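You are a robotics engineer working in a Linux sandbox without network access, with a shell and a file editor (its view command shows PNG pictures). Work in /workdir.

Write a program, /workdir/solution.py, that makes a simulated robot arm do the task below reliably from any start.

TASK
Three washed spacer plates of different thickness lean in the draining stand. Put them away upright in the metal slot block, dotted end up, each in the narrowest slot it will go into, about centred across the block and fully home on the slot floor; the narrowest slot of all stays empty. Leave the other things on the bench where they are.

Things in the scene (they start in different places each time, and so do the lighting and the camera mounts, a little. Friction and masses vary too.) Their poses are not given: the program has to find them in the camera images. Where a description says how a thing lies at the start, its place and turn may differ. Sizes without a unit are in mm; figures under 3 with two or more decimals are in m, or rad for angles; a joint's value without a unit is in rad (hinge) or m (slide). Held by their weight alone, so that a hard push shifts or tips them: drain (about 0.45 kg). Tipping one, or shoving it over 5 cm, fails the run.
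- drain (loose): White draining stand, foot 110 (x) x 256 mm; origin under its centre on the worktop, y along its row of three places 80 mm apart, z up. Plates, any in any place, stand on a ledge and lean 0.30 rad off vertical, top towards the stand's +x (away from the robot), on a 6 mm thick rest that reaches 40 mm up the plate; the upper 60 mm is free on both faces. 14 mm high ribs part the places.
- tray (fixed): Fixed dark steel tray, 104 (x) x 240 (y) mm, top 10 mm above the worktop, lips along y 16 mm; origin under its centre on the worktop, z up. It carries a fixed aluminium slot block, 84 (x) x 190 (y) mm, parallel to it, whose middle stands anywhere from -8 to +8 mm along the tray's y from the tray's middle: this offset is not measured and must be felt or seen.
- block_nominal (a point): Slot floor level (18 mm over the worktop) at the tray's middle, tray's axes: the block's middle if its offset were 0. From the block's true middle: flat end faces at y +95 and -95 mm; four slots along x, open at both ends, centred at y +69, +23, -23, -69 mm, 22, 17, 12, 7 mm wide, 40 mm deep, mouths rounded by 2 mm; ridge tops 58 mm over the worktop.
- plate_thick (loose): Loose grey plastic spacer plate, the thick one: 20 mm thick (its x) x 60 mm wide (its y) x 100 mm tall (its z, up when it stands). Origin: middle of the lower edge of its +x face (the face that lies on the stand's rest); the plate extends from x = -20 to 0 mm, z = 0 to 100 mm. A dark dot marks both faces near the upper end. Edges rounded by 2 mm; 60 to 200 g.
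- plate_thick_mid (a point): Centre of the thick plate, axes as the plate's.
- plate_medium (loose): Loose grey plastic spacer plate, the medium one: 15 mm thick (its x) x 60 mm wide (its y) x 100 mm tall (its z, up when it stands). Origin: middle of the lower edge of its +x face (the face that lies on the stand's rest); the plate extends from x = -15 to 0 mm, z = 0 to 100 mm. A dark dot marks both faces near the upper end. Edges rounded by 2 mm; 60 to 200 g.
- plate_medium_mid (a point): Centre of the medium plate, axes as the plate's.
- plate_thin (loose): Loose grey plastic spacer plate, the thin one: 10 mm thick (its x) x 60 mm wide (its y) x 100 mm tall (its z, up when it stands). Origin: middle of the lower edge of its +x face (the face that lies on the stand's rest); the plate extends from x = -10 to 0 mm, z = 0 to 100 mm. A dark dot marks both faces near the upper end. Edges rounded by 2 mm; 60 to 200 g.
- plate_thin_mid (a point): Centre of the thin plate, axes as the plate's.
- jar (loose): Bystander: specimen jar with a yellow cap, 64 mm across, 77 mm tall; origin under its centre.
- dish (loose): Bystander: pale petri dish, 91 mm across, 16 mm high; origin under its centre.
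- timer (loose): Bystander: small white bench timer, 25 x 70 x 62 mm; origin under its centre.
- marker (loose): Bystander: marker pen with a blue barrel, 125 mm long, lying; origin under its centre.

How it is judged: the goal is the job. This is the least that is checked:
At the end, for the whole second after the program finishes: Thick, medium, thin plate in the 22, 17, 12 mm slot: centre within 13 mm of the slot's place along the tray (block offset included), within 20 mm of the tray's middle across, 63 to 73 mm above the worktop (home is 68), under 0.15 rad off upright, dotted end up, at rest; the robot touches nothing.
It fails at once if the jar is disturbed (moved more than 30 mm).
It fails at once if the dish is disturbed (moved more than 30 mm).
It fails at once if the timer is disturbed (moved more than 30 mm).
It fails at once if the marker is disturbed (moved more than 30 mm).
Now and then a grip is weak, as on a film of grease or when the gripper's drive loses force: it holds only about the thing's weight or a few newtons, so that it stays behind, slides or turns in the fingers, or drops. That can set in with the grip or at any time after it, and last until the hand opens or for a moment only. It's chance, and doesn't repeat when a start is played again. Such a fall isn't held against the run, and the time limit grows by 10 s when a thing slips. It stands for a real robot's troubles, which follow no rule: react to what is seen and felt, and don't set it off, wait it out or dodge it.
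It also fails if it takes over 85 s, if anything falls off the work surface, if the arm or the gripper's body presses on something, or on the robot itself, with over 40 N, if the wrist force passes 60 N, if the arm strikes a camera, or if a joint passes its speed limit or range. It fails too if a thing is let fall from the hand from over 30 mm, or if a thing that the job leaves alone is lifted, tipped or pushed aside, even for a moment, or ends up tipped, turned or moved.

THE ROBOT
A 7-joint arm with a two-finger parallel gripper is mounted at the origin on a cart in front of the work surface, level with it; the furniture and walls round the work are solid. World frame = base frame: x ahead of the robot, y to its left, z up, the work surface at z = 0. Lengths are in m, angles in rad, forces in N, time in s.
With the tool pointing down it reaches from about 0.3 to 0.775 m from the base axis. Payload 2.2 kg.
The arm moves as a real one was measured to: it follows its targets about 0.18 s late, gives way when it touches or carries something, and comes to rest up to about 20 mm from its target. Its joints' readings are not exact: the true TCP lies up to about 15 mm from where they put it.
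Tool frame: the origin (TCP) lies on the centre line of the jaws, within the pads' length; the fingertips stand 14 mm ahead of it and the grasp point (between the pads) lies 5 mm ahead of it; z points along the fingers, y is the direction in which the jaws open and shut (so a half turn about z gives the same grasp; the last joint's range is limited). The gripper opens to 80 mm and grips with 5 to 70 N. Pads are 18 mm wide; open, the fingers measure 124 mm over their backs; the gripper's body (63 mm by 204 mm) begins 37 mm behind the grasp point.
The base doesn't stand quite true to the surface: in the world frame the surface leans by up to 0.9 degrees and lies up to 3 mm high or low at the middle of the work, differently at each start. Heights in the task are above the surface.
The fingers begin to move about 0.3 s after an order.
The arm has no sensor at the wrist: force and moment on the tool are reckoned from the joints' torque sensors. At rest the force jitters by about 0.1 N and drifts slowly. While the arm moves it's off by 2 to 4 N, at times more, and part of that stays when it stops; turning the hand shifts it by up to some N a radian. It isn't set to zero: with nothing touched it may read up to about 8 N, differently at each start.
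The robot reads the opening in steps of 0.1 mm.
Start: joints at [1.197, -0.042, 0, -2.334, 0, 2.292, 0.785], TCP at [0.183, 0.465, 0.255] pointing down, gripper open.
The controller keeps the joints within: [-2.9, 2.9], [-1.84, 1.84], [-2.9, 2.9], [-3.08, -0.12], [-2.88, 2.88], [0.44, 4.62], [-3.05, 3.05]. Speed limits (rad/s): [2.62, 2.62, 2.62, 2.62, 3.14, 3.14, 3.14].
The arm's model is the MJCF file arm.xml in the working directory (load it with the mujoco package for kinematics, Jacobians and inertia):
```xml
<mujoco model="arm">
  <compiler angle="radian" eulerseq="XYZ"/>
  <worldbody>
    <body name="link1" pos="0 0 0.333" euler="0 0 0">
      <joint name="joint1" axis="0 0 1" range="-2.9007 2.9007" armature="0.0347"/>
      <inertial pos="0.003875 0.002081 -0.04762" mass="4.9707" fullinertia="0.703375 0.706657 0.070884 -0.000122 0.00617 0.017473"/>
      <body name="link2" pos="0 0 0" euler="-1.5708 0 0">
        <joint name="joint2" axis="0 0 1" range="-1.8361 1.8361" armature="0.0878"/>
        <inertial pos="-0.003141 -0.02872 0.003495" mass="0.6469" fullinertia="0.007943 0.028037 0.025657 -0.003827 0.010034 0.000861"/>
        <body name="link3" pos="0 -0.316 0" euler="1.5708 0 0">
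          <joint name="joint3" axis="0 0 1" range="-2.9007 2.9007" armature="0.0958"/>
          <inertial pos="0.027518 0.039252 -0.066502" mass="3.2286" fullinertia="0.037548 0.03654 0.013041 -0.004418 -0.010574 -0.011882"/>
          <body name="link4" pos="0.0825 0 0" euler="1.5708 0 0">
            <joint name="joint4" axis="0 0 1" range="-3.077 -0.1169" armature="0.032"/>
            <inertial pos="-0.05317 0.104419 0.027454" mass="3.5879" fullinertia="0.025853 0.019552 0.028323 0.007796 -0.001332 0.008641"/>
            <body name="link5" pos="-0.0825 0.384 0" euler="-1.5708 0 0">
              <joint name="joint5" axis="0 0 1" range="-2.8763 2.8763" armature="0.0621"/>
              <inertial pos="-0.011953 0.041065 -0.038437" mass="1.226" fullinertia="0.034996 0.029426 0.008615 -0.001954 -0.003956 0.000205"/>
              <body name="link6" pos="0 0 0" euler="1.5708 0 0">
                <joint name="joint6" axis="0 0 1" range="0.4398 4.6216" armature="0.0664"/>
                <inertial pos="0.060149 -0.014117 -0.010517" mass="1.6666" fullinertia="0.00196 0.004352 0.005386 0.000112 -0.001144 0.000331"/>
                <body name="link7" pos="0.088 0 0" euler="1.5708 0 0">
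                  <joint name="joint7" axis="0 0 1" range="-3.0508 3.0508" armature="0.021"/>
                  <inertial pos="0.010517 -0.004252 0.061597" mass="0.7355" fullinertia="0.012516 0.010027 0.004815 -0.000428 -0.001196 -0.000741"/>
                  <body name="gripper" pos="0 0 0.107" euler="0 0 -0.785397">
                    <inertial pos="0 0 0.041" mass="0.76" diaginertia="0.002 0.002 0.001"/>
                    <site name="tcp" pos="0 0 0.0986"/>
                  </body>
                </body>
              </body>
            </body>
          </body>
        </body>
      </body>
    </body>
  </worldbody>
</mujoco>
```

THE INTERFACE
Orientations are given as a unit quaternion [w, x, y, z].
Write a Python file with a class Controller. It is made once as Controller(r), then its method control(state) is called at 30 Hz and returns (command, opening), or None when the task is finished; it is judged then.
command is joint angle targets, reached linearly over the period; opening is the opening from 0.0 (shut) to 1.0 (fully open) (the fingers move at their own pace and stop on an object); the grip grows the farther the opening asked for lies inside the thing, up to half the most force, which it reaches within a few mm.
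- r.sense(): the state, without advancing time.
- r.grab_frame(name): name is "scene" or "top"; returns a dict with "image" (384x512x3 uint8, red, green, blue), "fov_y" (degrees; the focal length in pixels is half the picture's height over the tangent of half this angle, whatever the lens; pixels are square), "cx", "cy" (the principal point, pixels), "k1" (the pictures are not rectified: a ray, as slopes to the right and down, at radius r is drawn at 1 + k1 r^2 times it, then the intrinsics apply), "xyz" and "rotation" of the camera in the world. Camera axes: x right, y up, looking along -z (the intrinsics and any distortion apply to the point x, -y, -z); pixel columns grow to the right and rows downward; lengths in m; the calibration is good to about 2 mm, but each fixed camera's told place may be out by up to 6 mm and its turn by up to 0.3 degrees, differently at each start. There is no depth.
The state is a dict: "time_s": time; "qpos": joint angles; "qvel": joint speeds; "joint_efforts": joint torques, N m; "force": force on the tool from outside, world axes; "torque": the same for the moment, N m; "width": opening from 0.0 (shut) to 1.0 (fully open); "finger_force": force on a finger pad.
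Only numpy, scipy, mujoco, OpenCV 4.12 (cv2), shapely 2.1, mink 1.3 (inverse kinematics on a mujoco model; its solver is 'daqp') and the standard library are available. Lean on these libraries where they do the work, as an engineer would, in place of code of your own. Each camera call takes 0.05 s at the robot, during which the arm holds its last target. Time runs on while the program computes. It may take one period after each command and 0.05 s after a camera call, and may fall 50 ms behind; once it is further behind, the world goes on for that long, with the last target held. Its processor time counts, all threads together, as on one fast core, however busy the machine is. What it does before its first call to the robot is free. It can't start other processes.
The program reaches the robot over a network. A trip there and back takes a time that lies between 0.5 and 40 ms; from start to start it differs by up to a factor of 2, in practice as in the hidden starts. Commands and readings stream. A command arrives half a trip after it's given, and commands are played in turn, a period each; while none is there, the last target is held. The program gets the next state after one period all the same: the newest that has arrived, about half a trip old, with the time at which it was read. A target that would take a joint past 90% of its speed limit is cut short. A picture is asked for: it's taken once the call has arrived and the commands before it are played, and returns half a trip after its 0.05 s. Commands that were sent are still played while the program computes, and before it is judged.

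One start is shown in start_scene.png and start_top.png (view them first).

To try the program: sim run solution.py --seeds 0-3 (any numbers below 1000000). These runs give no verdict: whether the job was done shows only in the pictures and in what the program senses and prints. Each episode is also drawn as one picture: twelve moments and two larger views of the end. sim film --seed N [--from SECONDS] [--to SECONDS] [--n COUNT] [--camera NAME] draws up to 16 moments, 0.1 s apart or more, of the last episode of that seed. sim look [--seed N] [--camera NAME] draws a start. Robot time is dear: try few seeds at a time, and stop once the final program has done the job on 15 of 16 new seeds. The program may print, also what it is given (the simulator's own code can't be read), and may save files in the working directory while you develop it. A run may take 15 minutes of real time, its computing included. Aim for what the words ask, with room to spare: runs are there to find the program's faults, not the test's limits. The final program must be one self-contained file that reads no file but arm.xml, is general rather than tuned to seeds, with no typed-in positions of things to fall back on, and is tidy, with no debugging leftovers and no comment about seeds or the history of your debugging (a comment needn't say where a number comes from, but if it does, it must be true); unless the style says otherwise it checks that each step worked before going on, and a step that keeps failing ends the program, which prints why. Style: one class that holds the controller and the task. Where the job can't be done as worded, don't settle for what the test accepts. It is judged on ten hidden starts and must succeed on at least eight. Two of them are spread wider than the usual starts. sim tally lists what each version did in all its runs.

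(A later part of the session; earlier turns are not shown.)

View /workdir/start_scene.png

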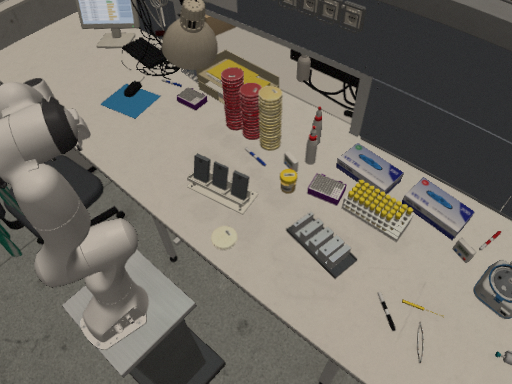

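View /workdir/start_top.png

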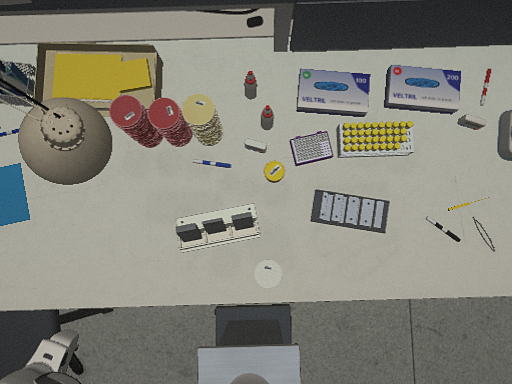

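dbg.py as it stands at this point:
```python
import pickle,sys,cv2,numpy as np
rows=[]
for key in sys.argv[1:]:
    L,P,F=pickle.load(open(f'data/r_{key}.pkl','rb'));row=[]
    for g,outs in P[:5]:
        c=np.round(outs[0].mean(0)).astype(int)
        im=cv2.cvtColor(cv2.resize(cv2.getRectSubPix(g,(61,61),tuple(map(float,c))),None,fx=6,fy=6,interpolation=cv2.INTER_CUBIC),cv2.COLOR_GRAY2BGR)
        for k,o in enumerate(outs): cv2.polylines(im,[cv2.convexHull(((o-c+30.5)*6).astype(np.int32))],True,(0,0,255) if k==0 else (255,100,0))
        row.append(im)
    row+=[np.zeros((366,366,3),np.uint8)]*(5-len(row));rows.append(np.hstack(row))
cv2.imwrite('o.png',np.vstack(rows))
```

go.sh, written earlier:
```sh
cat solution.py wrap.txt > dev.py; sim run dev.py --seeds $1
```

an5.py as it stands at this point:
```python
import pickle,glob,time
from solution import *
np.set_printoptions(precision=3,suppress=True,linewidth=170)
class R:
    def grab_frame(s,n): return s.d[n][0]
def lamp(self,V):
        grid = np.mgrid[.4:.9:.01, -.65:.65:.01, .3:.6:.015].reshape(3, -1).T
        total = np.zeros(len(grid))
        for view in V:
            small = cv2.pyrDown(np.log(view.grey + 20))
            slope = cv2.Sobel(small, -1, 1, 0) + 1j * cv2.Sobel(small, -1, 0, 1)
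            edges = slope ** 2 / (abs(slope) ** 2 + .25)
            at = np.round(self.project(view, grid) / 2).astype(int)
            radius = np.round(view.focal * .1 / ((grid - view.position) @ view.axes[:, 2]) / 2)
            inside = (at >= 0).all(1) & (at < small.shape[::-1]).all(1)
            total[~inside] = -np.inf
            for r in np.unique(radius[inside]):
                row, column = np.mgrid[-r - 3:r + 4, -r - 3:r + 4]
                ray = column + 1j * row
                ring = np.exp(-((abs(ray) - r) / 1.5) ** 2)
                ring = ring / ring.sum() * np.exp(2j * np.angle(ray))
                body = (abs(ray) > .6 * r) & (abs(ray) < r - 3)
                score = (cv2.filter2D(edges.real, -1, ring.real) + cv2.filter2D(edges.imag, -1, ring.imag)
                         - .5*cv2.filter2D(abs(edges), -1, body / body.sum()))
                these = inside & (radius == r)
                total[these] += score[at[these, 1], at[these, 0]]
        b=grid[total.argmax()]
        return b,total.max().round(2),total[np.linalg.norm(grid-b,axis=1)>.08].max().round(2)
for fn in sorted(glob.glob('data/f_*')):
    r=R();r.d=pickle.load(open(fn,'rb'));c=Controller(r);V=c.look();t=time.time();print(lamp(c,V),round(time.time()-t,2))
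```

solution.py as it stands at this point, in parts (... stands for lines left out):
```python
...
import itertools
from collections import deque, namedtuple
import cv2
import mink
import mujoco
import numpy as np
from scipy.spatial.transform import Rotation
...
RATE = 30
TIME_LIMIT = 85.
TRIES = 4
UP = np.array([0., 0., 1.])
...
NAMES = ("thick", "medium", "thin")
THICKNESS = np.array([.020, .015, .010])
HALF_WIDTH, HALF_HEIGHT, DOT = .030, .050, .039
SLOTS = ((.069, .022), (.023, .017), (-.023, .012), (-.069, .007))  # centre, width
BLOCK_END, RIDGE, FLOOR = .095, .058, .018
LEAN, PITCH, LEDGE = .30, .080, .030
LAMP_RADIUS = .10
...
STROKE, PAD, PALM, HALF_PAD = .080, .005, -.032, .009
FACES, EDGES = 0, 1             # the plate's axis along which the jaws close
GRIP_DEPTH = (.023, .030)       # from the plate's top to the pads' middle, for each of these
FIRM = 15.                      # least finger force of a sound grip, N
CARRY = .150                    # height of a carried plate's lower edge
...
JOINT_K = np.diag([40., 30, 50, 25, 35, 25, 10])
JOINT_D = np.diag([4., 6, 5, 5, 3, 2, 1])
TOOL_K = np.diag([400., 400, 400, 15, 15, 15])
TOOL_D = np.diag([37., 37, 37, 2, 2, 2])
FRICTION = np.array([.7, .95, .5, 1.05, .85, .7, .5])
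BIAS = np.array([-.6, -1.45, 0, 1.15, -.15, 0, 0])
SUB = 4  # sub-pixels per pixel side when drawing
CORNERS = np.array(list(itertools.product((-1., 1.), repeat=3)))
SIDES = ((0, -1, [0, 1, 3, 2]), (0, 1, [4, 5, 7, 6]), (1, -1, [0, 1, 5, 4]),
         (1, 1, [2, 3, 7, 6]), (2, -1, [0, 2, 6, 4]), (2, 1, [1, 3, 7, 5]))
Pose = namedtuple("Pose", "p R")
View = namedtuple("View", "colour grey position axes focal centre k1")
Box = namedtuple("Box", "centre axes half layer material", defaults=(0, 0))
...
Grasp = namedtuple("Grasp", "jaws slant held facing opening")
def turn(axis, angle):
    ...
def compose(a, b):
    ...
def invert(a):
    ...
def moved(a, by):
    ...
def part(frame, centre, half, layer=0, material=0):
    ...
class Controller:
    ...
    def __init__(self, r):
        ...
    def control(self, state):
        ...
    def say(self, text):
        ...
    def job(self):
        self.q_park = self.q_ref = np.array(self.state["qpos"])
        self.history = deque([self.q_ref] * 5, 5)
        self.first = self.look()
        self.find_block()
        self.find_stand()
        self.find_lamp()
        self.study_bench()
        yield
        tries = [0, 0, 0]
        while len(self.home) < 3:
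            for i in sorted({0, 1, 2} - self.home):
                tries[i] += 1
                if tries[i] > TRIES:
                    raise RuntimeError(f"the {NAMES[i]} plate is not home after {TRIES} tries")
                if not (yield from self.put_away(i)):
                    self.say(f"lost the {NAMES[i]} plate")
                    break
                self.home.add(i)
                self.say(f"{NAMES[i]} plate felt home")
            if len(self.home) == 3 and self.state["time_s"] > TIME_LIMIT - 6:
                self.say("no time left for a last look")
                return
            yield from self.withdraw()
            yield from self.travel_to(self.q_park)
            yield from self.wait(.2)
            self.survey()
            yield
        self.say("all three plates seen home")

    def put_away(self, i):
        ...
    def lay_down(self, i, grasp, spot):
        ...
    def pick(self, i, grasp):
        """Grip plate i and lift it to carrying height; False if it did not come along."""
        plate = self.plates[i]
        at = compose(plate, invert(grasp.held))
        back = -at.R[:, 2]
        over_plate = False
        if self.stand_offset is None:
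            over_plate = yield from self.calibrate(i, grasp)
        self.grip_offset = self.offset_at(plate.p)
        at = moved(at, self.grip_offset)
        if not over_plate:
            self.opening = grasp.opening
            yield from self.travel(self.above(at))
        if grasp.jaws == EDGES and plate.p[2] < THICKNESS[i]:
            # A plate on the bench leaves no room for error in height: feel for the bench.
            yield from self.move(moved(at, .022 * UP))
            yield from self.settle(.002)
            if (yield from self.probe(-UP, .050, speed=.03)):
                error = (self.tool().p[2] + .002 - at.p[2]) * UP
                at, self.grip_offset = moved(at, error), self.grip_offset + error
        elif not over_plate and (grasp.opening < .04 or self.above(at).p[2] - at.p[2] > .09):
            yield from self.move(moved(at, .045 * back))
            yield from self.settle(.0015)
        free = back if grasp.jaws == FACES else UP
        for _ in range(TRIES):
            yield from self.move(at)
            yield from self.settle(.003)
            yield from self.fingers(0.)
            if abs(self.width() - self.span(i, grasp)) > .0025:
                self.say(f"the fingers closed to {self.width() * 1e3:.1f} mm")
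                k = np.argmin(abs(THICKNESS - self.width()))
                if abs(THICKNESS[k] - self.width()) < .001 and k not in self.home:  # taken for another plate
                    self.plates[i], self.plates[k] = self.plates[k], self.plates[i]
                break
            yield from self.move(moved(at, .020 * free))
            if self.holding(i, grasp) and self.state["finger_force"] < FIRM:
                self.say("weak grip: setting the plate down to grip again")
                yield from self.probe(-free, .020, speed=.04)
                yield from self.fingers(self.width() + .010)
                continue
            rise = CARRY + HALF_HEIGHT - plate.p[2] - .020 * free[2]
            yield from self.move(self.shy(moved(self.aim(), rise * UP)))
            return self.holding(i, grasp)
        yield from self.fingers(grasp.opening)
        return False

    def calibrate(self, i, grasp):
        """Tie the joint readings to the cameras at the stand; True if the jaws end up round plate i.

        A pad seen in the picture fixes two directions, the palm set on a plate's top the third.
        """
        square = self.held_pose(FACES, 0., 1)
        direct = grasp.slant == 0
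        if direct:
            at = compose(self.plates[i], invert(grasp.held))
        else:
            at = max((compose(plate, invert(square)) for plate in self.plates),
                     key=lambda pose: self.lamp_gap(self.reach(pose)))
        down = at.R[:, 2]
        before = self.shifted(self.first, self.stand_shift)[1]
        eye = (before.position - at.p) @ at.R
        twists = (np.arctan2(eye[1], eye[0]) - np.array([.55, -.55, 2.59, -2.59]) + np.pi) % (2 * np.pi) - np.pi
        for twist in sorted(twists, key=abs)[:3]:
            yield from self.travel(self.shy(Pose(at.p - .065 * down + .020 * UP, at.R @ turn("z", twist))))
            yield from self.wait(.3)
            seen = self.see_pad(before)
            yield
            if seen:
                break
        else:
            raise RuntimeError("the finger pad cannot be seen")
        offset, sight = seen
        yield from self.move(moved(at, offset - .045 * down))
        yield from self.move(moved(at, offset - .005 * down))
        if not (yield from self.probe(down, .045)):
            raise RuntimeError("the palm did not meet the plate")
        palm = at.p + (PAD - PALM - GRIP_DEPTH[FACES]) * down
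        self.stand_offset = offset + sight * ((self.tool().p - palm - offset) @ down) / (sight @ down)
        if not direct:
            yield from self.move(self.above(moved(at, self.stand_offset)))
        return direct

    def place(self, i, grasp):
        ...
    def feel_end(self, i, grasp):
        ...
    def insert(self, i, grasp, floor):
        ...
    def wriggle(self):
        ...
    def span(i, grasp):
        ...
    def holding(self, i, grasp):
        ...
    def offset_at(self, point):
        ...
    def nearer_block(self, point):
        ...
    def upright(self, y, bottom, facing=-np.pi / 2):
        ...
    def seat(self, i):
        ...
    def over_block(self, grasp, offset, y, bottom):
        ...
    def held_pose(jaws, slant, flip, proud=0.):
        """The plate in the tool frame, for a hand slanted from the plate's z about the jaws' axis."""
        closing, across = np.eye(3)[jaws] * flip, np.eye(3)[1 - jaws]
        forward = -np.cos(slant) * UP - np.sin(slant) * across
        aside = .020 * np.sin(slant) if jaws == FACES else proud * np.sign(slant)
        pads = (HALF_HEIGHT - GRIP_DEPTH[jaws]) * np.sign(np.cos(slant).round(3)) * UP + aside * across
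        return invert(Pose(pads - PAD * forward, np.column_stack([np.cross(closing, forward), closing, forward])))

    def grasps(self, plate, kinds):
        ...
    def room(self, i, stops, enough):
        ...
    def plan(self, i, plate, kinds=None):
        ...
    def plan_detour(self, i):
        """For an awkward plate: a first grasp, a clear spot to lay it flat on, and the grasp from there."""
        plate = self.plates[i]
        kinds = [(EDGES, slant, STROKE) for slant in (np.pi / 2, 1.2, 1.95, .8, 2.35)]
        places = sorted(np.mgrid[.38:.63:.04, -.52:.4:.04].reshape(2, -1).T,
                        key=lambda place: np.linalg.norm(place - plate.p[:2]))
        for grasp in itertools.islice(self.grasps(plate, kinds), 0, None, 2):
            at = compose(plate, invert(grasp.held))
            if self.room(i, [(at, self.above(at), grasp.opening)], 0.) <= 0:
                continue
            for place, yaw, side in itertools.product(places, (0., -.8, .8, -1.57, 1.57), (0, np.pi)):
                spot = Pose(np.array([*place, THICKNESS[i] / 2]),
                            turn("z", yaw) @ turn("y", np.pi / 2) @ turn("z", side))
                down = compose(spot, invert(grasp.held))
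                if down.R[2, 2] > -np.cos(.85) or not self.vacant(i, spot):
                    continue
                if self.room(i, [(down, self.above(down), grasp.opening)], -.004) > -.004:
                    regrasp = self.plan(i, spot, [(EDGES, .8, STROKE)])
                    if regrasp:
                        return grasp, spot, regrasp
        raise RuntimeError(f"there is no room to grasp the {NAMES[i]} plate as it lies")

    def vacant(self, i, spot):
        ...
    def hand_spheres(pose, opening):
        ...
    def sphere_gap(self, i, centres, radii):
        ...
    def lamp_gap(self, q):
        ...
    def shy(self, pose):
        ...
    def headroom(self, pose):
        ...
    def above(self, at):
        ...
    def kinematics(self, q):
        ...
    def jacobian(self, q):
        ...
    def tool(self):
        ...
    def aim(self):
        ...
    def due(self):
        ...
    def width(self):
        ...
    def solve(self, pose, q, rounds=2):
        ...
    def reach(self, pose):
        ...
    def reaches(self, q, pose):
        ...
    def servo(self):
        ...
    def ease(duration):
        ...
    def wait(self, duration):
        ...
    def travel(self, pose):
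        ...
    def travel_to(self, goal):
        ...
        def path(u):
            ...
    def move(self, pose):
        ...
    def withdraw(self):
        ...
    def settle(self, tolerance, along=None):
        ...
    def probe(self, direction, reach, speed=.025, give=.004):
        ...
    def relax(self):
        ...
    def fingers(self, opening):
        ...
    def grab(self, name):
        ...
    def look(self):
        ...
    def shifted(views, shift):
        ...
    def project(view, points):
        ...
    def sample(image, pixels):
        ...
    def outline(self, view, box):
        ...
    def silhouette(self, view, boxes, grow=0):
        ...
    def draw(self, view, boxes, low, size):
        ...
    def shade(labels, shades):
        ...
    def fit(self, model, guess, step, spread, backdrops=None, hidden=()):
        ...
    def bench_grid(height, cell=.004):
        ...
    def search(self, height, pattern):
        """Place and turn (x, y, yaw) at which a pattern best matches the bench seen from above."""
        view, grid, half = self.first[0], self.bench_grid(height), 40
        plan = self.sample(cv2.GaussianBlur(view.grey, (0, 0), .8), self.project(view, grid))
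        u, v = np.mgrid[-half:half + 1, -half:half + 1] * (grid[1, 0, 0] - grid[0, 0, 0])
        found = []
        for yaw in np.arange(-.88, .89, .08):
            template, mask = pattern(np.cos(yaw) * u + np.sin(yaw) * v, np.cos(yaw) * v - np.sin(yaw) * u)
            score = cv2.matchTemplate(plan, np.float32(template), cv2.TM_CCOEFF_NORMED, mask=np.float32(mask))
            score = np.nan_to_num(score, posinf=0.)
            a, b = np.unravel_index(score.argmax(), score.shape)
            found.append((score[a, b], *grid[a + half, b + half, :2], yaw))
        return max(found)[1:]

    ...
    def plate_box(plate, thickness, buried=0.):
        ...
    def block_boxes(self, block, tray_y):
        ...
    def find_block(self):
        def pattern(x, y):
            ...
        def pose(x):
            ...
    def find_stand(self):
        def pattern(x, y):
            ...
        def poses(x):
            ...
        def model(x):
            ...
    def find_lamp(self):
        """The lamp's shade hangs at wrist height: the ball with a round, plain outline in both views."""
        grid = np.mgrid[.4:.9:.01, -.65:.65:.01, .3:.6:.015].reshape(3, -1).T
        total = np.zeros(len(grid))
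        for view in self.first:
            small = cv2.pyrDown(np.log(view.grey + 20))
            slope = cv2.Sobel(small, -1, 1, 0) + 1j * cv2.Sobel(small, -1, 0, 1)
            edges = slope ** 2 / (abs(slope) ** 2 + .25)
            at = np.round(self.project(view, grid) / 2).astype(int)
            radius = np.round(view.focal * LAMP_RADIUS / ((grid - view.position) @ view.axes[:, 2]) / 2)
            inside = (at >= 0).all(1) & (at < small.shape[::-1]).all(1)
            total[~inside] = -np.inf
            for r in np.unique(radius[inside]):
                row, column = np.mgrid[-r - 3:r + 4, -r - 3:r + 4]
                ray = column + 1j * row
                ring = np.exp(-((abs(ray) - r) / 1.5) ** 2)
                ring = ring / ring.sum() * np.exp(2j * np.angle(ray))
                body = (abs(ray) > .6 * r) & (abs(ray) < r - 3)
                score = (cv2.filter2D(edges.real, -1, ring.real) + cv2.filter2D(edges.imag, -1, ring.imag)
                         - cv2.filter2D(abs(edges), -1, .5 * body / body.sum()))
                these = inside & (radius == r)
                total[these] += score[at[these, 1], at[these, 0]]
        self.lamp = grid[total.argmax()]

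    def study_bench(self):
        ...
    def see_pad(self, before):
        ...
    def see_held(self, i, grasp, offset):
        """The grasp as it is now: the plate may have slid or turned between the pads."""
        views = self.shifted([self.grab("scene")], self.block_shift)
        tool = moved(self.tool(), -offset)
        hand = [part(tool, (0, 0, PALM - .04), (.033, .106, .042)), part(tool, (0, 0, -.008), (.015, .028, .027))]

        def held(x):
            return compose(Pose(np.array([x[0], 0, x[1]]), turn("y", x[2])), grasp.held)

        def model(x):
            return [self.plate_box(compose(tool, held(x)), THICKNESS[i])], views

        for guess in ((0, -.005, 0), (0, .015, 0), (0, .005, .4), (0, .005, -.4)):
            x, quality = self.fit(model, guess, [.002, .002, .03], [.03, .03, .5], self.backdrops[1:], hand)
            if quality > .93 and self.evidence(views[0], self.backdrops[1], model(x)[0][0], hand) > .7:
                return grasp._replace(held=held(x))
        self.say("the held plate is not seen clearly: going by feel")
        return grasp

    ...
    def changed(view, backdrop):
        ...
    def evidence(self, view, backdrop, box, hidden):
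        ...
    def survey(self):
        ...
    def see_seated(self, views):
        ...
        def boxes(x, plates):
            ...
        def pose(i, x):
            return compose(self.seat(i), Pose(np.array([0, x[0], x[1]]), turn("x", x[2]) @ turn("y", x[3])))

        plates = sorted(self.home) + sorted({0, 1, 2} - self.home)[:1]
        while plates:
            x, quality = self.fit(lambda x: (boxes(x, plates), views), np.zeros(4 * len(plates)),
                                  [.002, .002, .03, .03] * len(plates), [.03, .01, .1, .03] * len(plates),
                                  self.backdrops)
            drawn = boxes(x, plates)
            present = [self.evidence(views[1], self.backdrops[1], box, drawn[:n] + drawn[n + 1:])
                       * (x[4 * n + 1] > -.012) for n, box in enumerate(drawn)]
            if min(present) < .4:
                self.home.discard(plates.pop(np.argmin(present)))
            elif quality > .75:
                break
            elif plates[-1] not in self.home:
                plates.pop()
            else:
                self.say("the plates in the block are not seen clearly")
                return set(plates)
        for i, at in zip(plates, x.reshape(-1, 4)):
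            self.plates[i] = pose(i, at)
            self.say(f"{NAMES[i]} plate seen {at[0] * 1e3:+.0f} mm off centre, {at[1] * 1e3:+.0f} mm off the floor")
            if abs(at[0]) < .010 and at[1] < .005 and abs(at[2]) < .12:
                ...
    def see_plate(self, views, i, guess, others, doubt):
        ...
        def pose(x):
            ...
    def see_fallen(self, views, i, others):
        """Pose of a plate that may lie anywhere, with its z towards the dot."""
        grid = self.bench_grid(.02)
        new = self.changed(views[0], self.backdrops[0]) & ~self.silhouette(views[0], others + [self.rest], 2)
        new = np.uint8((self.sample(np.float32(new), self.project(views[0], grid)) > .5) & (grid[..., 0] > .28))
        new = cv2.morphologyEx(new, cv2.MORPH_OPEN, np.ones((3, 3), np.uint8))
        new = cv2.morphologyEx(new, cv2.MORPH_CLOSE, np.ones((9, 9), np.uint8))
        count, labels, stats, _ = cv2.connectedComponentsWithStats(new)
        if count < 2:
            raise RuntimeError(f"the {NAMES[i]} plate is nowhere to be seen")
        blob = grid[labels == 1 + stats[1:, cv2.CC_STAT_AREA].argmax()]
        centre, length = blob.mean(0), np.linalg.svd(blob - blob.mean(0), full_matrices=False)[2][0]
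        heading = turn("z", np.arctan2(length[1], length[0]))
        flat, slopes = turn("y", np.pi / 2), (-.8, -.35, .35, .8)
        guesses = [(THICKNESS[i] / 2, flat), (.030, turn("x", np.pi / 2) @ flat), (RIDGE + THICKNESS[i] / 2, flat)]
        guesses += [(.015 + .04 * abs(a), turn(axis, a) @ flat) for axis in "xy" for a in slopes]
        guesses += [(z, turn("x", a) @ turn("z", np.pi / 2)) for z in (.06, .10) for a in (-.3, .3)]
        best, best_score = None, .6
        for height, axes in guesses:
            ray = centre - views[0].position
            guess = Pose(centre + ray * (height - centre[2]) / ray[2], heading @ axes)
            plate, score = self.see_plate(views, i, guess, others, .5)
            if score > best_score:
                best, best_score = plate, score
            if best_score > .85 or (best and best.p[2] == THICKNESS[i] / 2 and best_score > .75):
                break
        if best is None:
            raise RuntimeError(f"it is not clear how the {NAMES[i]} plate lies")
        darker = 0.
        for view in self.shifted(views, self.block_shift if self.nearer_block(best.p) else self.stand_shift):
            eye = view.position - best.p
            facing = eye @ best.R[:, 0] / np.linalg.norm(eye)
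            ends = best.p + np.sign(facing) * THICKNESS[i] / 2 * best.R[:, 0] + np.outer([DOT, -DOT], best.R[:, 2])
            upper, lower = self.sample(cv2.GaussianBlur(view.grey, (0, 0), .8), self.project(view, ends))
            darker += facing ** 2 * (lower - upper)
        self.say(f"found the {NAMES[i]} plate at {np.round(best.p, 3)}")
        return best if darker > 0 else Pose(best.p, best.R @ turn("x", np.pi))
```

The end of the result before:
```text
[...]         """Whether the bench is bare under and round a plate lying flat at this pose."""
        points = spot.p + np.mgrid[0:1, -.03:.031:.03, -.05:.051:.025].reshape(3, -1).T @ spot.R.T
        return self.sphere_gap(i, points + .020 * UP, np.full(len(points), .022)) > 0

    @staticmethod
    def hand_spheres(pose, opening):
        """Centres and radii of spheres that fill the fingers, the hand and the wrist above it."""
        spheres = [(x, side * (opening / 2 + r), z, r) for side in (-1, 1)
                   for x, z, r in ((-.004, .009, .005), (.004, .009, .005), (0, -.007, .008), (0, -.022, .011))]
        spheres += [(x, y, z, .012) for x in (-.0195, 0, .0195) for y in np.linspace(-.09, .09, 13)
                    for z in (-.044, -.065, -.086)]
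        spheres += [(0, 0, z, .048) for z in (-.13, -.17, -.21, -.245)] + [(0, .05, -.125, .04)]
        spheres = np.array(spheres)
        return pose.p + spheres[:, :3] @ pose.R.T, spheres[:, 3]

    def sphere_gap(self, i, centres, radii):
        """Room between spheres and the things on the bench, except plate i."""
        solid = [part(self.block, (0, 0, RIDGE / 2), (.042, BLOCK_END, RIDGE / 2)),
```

```bash
cd /workdir; python - <<'E'
s=open('an5.py').read()
s=s[:s.index("for fn in")].replace("def lamp(self,V):","def lamp(self,V,a,b_,w):").replace("+ .25)","+ a)").replace(".5*cv2","b_*cv2").replace("/ 1.5)","/ w)").replace("total[np.linalg.norm(grid-b,axis=1)>.08].max().round(2)","total[np.linalg.norm(grid-b,axis=1)>.08].max().round(2),grid[np.where(np.linalg.norm(grid-b,axis=1)>.08,total,-9).argmax()]")
s+='''
Vs=[]
for fn in sorted(glob.glob('data/f_*')):
    r=R();r.d=pickle.load(open(fn,'rb'));c=Controller(r);Vs.append(c.look())
for p in [(.25,.5,1.5),(.25,.25,1.5),(.25,0,1.5),(.1,.25,1.5),(.1,.1,1.5),(.5,.25,1.5),(.15,.25,1.)]:
    o=[lamp(c,V,*p) for V in Vs];P=np.array([x[0] for x in o]);m=np.array([x[1]-x[2] for x in o]);print(p,P.mean(0),P.std(0),np.sort(m)[:4],m.mean().round(2),np.mean([x[1] for x in o]).round(2),o[m.argmin()][3])
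'''
exec(s)
E
```

```text
(0.25, 0.5, 1.5) [0.725 0.396 0.408] [0.006 0.009 0.013] [0.02 0.04 0.04 0.04] 0.13 0.37 [0.43  0.54  0.375]
(0.25, 0.25, 1.5) [0.724 0.394 0.41 ] [0.007 0.009 0.013] [0.03 0.05 0.09 0.1 ] 0.19 0.52 [0.71  0.37  0.465]
(0.25, 0, 1.5) [0.723 0.393 0.411] [0.006 0.007 0.011] [0.01 0.04 0.07 0.08] 0.17 0.68 [0.71  0.37  0.465]
(0.1, 0.25, 1.5) [0.727 0.4   0.407] [0.008 0.012 0.017] [0.03 0.04 0.06 0.1 ] 0.19 0.57 [0.71  0.37  0.465]
(0.1, 0.1, 1.5) [0.725 0.398 0.41 ] [0.006 0.009 0.014] [0.02 0.05 0.07 0.08] 0.18 0.7 [0.71  0.37  0.465]
(0.5, 0.25, 1.5) [0.721 0.39  0.413] [0.007 0.006 0.011] [0.03 0.06 0.11 0.11] 0.18 0.48 [0.71  0.37  0.465]
(0.15, 0.25, 1.0) [0.725 0.398 0.404] [0.008 0.011 0.012] [0.05 0.06 0.06 0.08] 0.21 0.63 [0.71  0.37  0.465]
```

```bash
cd /workdir; python - <<'E'
s=open('solution.py').read()
def rep(a,b):
    global s
    assert a in s,a
    s=s.replace(a,b)
rep("-1, .5 * body / body.sum())","-1, .25 * body / body.sum())")
rep("if best_score > .85 or (best and best.p[2] == THICKNESS[i] / 2 and best_score > .75):","if best_score > .8:")
rep("""        square = self.held_pose(FACES, 0., 1)
        direct = grasp.slant == 0
""","""        direct = grasp.slant == 0
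""")
rep("""        else:
            at = max((compose(plate, invert(square))""","""        else:
            square = self.held_pose(FACES, 0., 1)
            at = max((compose(plate, invert(square))""")
rep("""        for grasp in itertools.islice(self.grasps(plate, kinds), 0, None, 2):
""","""        for grasp in list(self.grasps(plate, kinds))[::2]:  # they come in pairs that differ only in facing
""")
rep('''        """The plate in the tool frame, for a hand slanted from the plate's z about the jaws' axis."""''','''        """The plate in the tool frame, for a hand slanted from the plate's z about the jaws' axis.

        A hand at right angles grips the plate's middle; `proud` lifts the pads off a lying plate's mid-plane.
        """''')
rep('''Places''' if 0 else '''        """Place and turn''','''        """Place and turn''')
open('solution.py','w').write(s)
E
sim run solution.py --seeds 100-107 | grep -v printed
```

```text
seed 100: ran (56.43 s, 1.27 s of it while the program computed)
  peaks (forces smoothed over 0.04 s; joint_speed as a share of its limit): {'wrist_N': 11.37, 'joint_speed': 0.63}
     21.5 s  thick plate felt home
     37.7 s  medium plate felt home
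     53.0 s  thin plate felt home
     54.8 s  thick plate seen -0 mm off centre, +0 mm off the floor
     54.8 s  medium plate seen +3 mm off centre, -1 mm off the floor
     54.8 s  thin plate seen +4 mm off centre, -1 mm off the floor
     55.1 s  all three plates seen home
seed 101: ran (49.39 s, 1.02 s of it while the program computed)
  peaks (forces smoothed over 0.04 s; joint_speed as a share of its limit): {'wrist_N': 11.63, 'joint_speed': 0.52}
     20.8 s  thick plate felt home
     33.1 s  medium plate felt home
     45.2 s  thin plate felt home
     47.8 s  thick plate seen +1 mm off centre, -2 mm off the floor
     47.8 s  medium plate seen -0 mm off centre, -2 mm off the floor
     47.8 s  thin plate seen +1 mm off centre, -2 mm off the floor
     48.1 s  all three plates seen home
seed 102: ran (57.12 s, 1.09 s of it while the program computed)
  peaks (forces smoothed over 0.04 s; joint_speed as a share of its limit): {'wrist_N': 12.8, 'joint_speed': 0.66}
     23.0 s  thick plate felt home
     39.6 s  medium plate felt home
     53.6 s  thin plate felt home
     55.5 s  thick plate seen +2 mm off centre, +2 mm off the floor
     55.5 s  medium plate seen +4 mm off centre, -0 mm off the floor
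     55.5 s  thin plate seen +3 mm off centre, -1 mm off the floor
     55.8 s  all three plates seen home
seed 103: ran (52.03 s, 1.31 s of it while the program computed)
  peaks (forces smoothed over 0.04 s; joint_speed as a share of its limit): {'wrist_N': 11.35, 'joint_speed': 0.53}
     23.4 s  thick plate felt home
     34.9 s  medium plate felt home
     47.6 s  thin plate felt home
     50.4 s  thick plate seen +2 mm off centre, -1 mm off the floor
     50.4 s  medium plate seen +2 mm off centre, -2 mm off the floor
     50.4 s  thin plate seen +0 mm off centre, -2 mm off the floor
     50.7 s  all three plates seen home
seed 104: ran (55.6 s, 0.97 s of it while the program computed)
  peaks (forces smoothed over 0.04 s; joint_speed as a share of its limit): {'wrist_N': 12.93, 'joint_speed': 0.65}
     22.3 s  thick plate felt home
     36.4 s  medium plate felt home
     52.1 s  thin plate felt home
     54.0 s  thick plate seen +2 mm off centre, -0 mm off the floor
     54.0 s  medium plate seen +3 mm off centre, -0 mm off the floor
     54.0 s  thin plate seen +3 mm off centre, -1 mm off the floor
     54.3 s  all three plates seen home
seed 105: ran (58.04 s, 1.02 s of it while the program computed)
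  peaks (forces smoothed over 0.04 s; joint_speed as a share of its limit): {'wrist_N': 11.55, 'joint_speed': 0.64}
     22.2 s  thick plate felt home
     38.6 s  medium plate felt home
     54.6 s  thin plate felt home
     56.4 s  thick plate seen +2 mm off centre, +4 mm off the floor
     56.4 s  medium plate seen +4 mm off centre, +2 mm off the floor
     56.4 s  thin plate seen +5 mm off centre, +2 mm off the floor
     56.7 s  all three plates seen home
seed 106: ran (47.76 s, 1.09 s of it while the program computed)
  peaks (forces smoothed over 0.04 s; joint_speed as a share of its limit): {'wrist_N': 10.29, 'joint_speed': 0.52}
     20.4 s  thick plate felt home
     31.8 s  medium plate felt home
     43.4 s  thin plate felt home
     46.1 s  thick plate seen +2 mm off centre, +0 mm off the floor
     46.1 s  medium plate seen +2 mm off centre, +0 mm off the floor
     46.1 s  thin plate seen +3 mm off centre, -0 mm off the floor
     46.4 s  all three plates seen home
seed 107: ran (71.83 s, 1.32 s of it while the program computed)
  peaks (forces smoothed over 0.04 s; joint_speed as a share of its limit): {'wrist_N': 11.97, 'joint_speed': 0.64}
     22.9 s  thick plate felt home
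     37.9 s  medium plate felt home
     53.1 s  thin plate felt home
     55.0 s  thick plate seen +1 mm off centre, -0 mm off the floor
     55.0 s  medium plate seen +11 mm off centre, -1 mm off the floor
     55.0 s  thin plate seen +4 mm off centre, +0 mm off the floor
     68.3 s  medium plate felt home
     70.2 s  thick plate seen +1 mm off centre, -1 mm off the floor
     70.2 s  medium plate seen +0 mm off centre, -0 mm off the floor
     70.2 s  thin plate seen +4 mm off centre, +0 mm off the floor
     70.5 s  all three plates seen home
seed 100 drawn, picture: /workdir/pics/film_65_100.png
seed 101 drawn, picture: /workdir/pics/film_65_101.png
seed 102 drawn, picture: /workdir/pics/film_65_102.png
seed 103 drawn, picture: /workdir/pics/film_65_103.png
seed 104 drawn, picture: /workdir/pics/film_65_104.png
seed 105 drawn, picture: /workdir/pics/film_65_105.png
seed 106 drawn, picture: /workdir/pics/film_65_106.png
seed 107 drawn, picture: /workdir/pics/film_65_107.png
8 run
```

View /workdir/pics/film_65_105.png

```bash
cd /workdir; sim film --seed 107 --from 28 --to 38 --n 12; sim tally | tail -3
```

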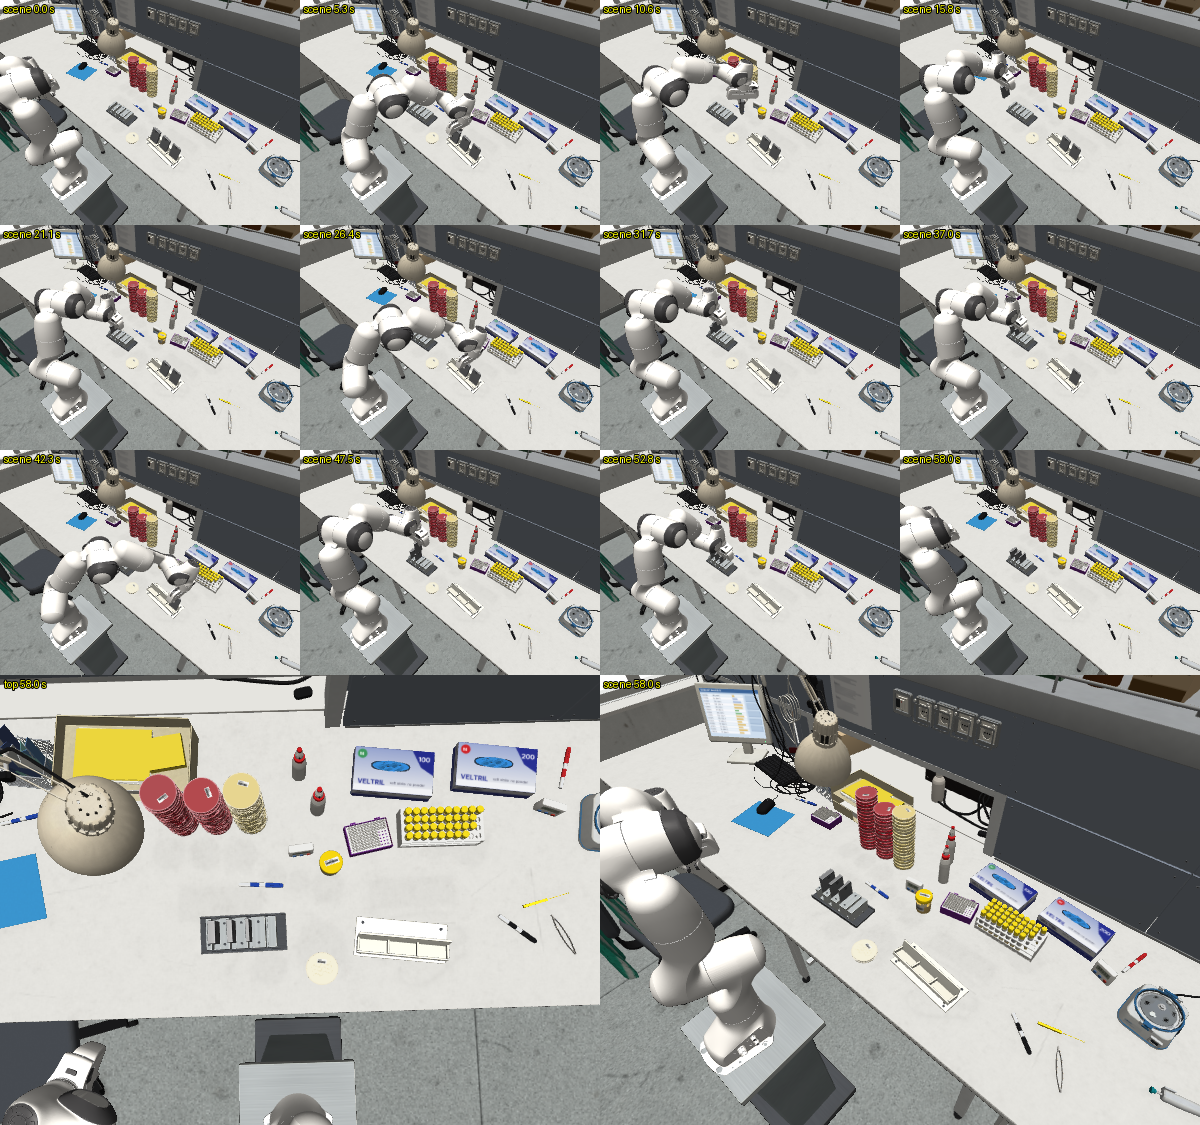

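```text
picture: /workdir/pics/part_3_107.png
version 14, dev.py: 1 runs, on seeds 5; peak wrist force 13 N, highest fall 0 mm, largest shift of a thing to be left alone 0 mm
version 15, dev.py: 1 runs, on seeds 7; peak wrist force 12 N, highest fall 0 mm, largest shift of a thing to be left alone 0 mm
version 16, solution.py as it stands: 8 runs, on seeds 100-107; peak wrist force 13 N, highest fall 0 mm, largest shift of a thing to be left alone 2 mm
```

View /workdir/pics/part_3_107.png

```bash
cd /workdir; python - <<'E'
s=open('solution.py').read()
def rep(a,b):
    global s
    assert a in s,a
    s=s.replace(a,b)
rep("at[1] < .005 and","at[1] < .008 and")
rep('''        at = moved(at, self.grip_offset)
        if not over_plate:''','''        at = moved(at, self.grip_offset)
        if grasp.jaws == FACES:  # err towards a leaning plate's upper face, so as not to push on its rest
            at = moved(at, .007 * np.clip(plate.R[2, 0], -.3, .3) * plate.R[:, 0])
        if not over_plate:''')
rep('''                if not (yield from self.put_away(i)):''','''                in_slot = np.linalg.norm(self.plates[i].p - self.seat(i).p) < .02
                if in_slot and self.state["time_s"] > TIME_LIMIT - 15:
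                    raise RuntimeError(f"the {NAMES[i]} plate sits badly in its slot and time is too short to redo it")
                if not (yield from self.put_away(i)):''')
open('solution.py','w').write(s)
E
sh go.sh 107; python dbg.py $(ls -t data/r_* | head -1 | tr -dc 0-9)
```

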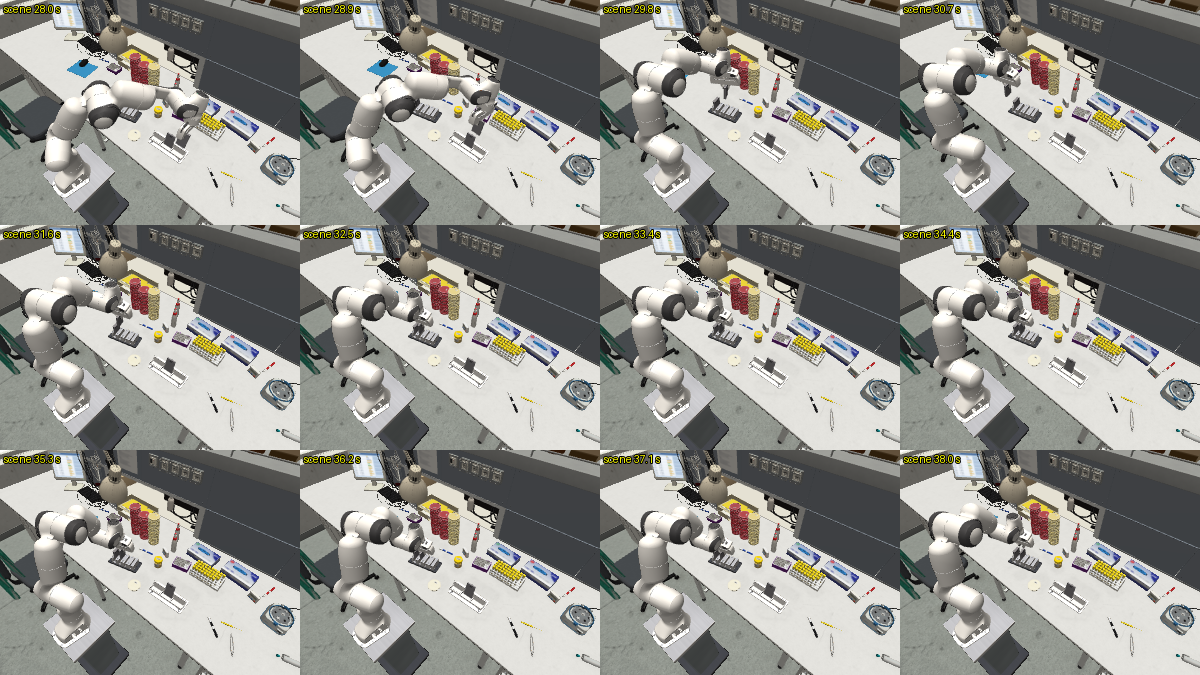

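```text
seed 107: ran (54.6 s, 1.11 s of it while the program computed)
  peaks (forces smoothed over 0.04 s; joint_speed as a share of its limit): {'wrist_N': 11.77, 'joint_speed': 0.64}
     16.9 s    held [-0.0085  0.     -0.0024] -0.053 off [0.006  0.0028 0.0067]
     21.8 s  thick plate felt home
     29.7 s    held [-0.0032  0.     -0.0047] -0.104 off [0.0143 0.0049 0.0042]
     35.0 s    wriggle True
     37.9 s  medium plate felt home
     45.6 s    held [ 0.002   0.     -0.0004] -0.068 off [0.0185 0.0048 0.0048]
     51.0 s  thin plate felt home
     52.9 s  thick plate seen +1 mm off centre, -1 mm off the floor
     52.9 s  medium plate seen +5 mm off centre, -2 mm off the floor
     52.9 s  thin plate seen +2 mm off centre, -1 mm off the floor
     53.3 s  all three plates seen home
    key 463091
seed 107 drawn, picture: /workdir/pics/film_66_107.png
1 run
```

```bash
cd /workdir; python - <<'E'
s=open('solution.py').read()
a='''                return grasp._replace(held=held(x))
'''
assert a in s
s=s.replace(a,'''                if abs(x[2]) < .13:  # too small to tell from none in one oblique picture
                    x, _ = self.fit(model, [x[0], x[1], 0], step, [.03, .03, .001], self.backdrops[1:], hand)
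'''+a).replace("x, quality = self.fit(model, guess, [.002, .002, .03], [.03","x, quality = self.fit(model, guess, step, [.03").replace("        for guess in ((0, -.005, 0)","        step = [.002, .002, .03]\n        for guess in ((0, -.005, 0)")
open('solution.py','w').write(s)
E
sh go.sh 103,105,107 | grep -v -e felt -e drawn; sim tally | tail -2
```

```text
seed 103: ran (50.91 s, 1.32 s of it while the program computed)
  peaks (forces smoothed over 0.04 s; joint_speed as a share of its limit): {'wrist_N': 12.25, 'joint_speed': 0.53}
      1.3 s    pick 0 -0.25 -1.6 0.056 at [0.553 0.237 0.079] z[0.29 0.06 0.96]
     18.5 s    held [0.0035 0.     0.0039] -0.000 off [ 0.009  -0.0195  0.003 ]
     29.8 s    held [-0.0017  0.     -0.0043] -0.000 off [ 0.006  -0.0198  0.0032]
     41.3 s    held [ 0.0024  0.     -0.0016] -0.000 off [ 0.0077 -0.0199  0.0028]
     49.2 s  thick plate seen +1 mm off centre, -1 mm off the floor
     49.2 s  medium plate seen -2 mm off centre, -2 mm off the floor
     49.2 s  thin plate seen -2 mm off centre, -2 mm off the floor
     49.6 s  all three plates seen home
    key 457707
seed 105: ran (56.84 s, 1.09 s of it while the program computed)
  peaks (forces smoothed over 0.04 s; joint_speed as a share of its limit): {'wrist_N': 10.41, 'joint_speed': 0.64}
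     16.5 s    held [-0.01    0.     -0.0041] -0.000 off [-0.003  -0.01    0.0085]
     29.2 s    held [ 0.0014  0.     -0.0036] -0.000 off [ 0.0087 -0.0098  0.0088]
     34.8 s    wriggle True
     45.7 s    held [ 0.0019  0.     -0.0082] -0.000 off [ 0.0097 -0.01    0.0111]
     50.4 s    wriggle True
     55.2 s  thick plate seen +3 mm off centre, +4 mm off the floor
     55.2 s  medium plate seen +5 mm off centre, +3 mm off the floor
     55.2 s  thin plate seen +6 mm off centre, +2 mm off the floor
     55.5 s  all three plates seen home
    key 479837
seed 107: ran (56.43 s, 1.13 s of it while the program computed)
  peaks (forces smoothed over 0.04 s; joint_speed as a share of its limit): {'wrist_N': 10.57, 'joint_speed': 0.64}
     17.0 s    held [-0.0094  0.     -0.0027] -0.000 off [0.006  0.0028 0.0067]
     29.7 s    held [-0.0023  0.     -0.0057] -0.000 off [0.0175 0.0057 0.0046]
     34.4 s    wriggle True
     45.0 s    held [ 0.0051  0.     -0.0009] -0.000 off [0.0238 0.0055 0.0049]
     49.9 s    wriggle True
     54.8 s  thick plate seen +2 mm off centre, -0 mm off the floor
     54.8 s  medium plate seen +7 mm off centre, -1 mm off the floor
     54.8 s  thin plate seen +6 mm off centre, -1 mm off the floor
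     55.1 s  all three plates seen home
    key 463091
3 run
version 18, dev.py: 3 runs, on seeds 103,105,107; peak wrist force 12 N, highest fall 0 mm, largest shift of a thing to be left alone 1 mm
The program as it stands hasn't run.
```

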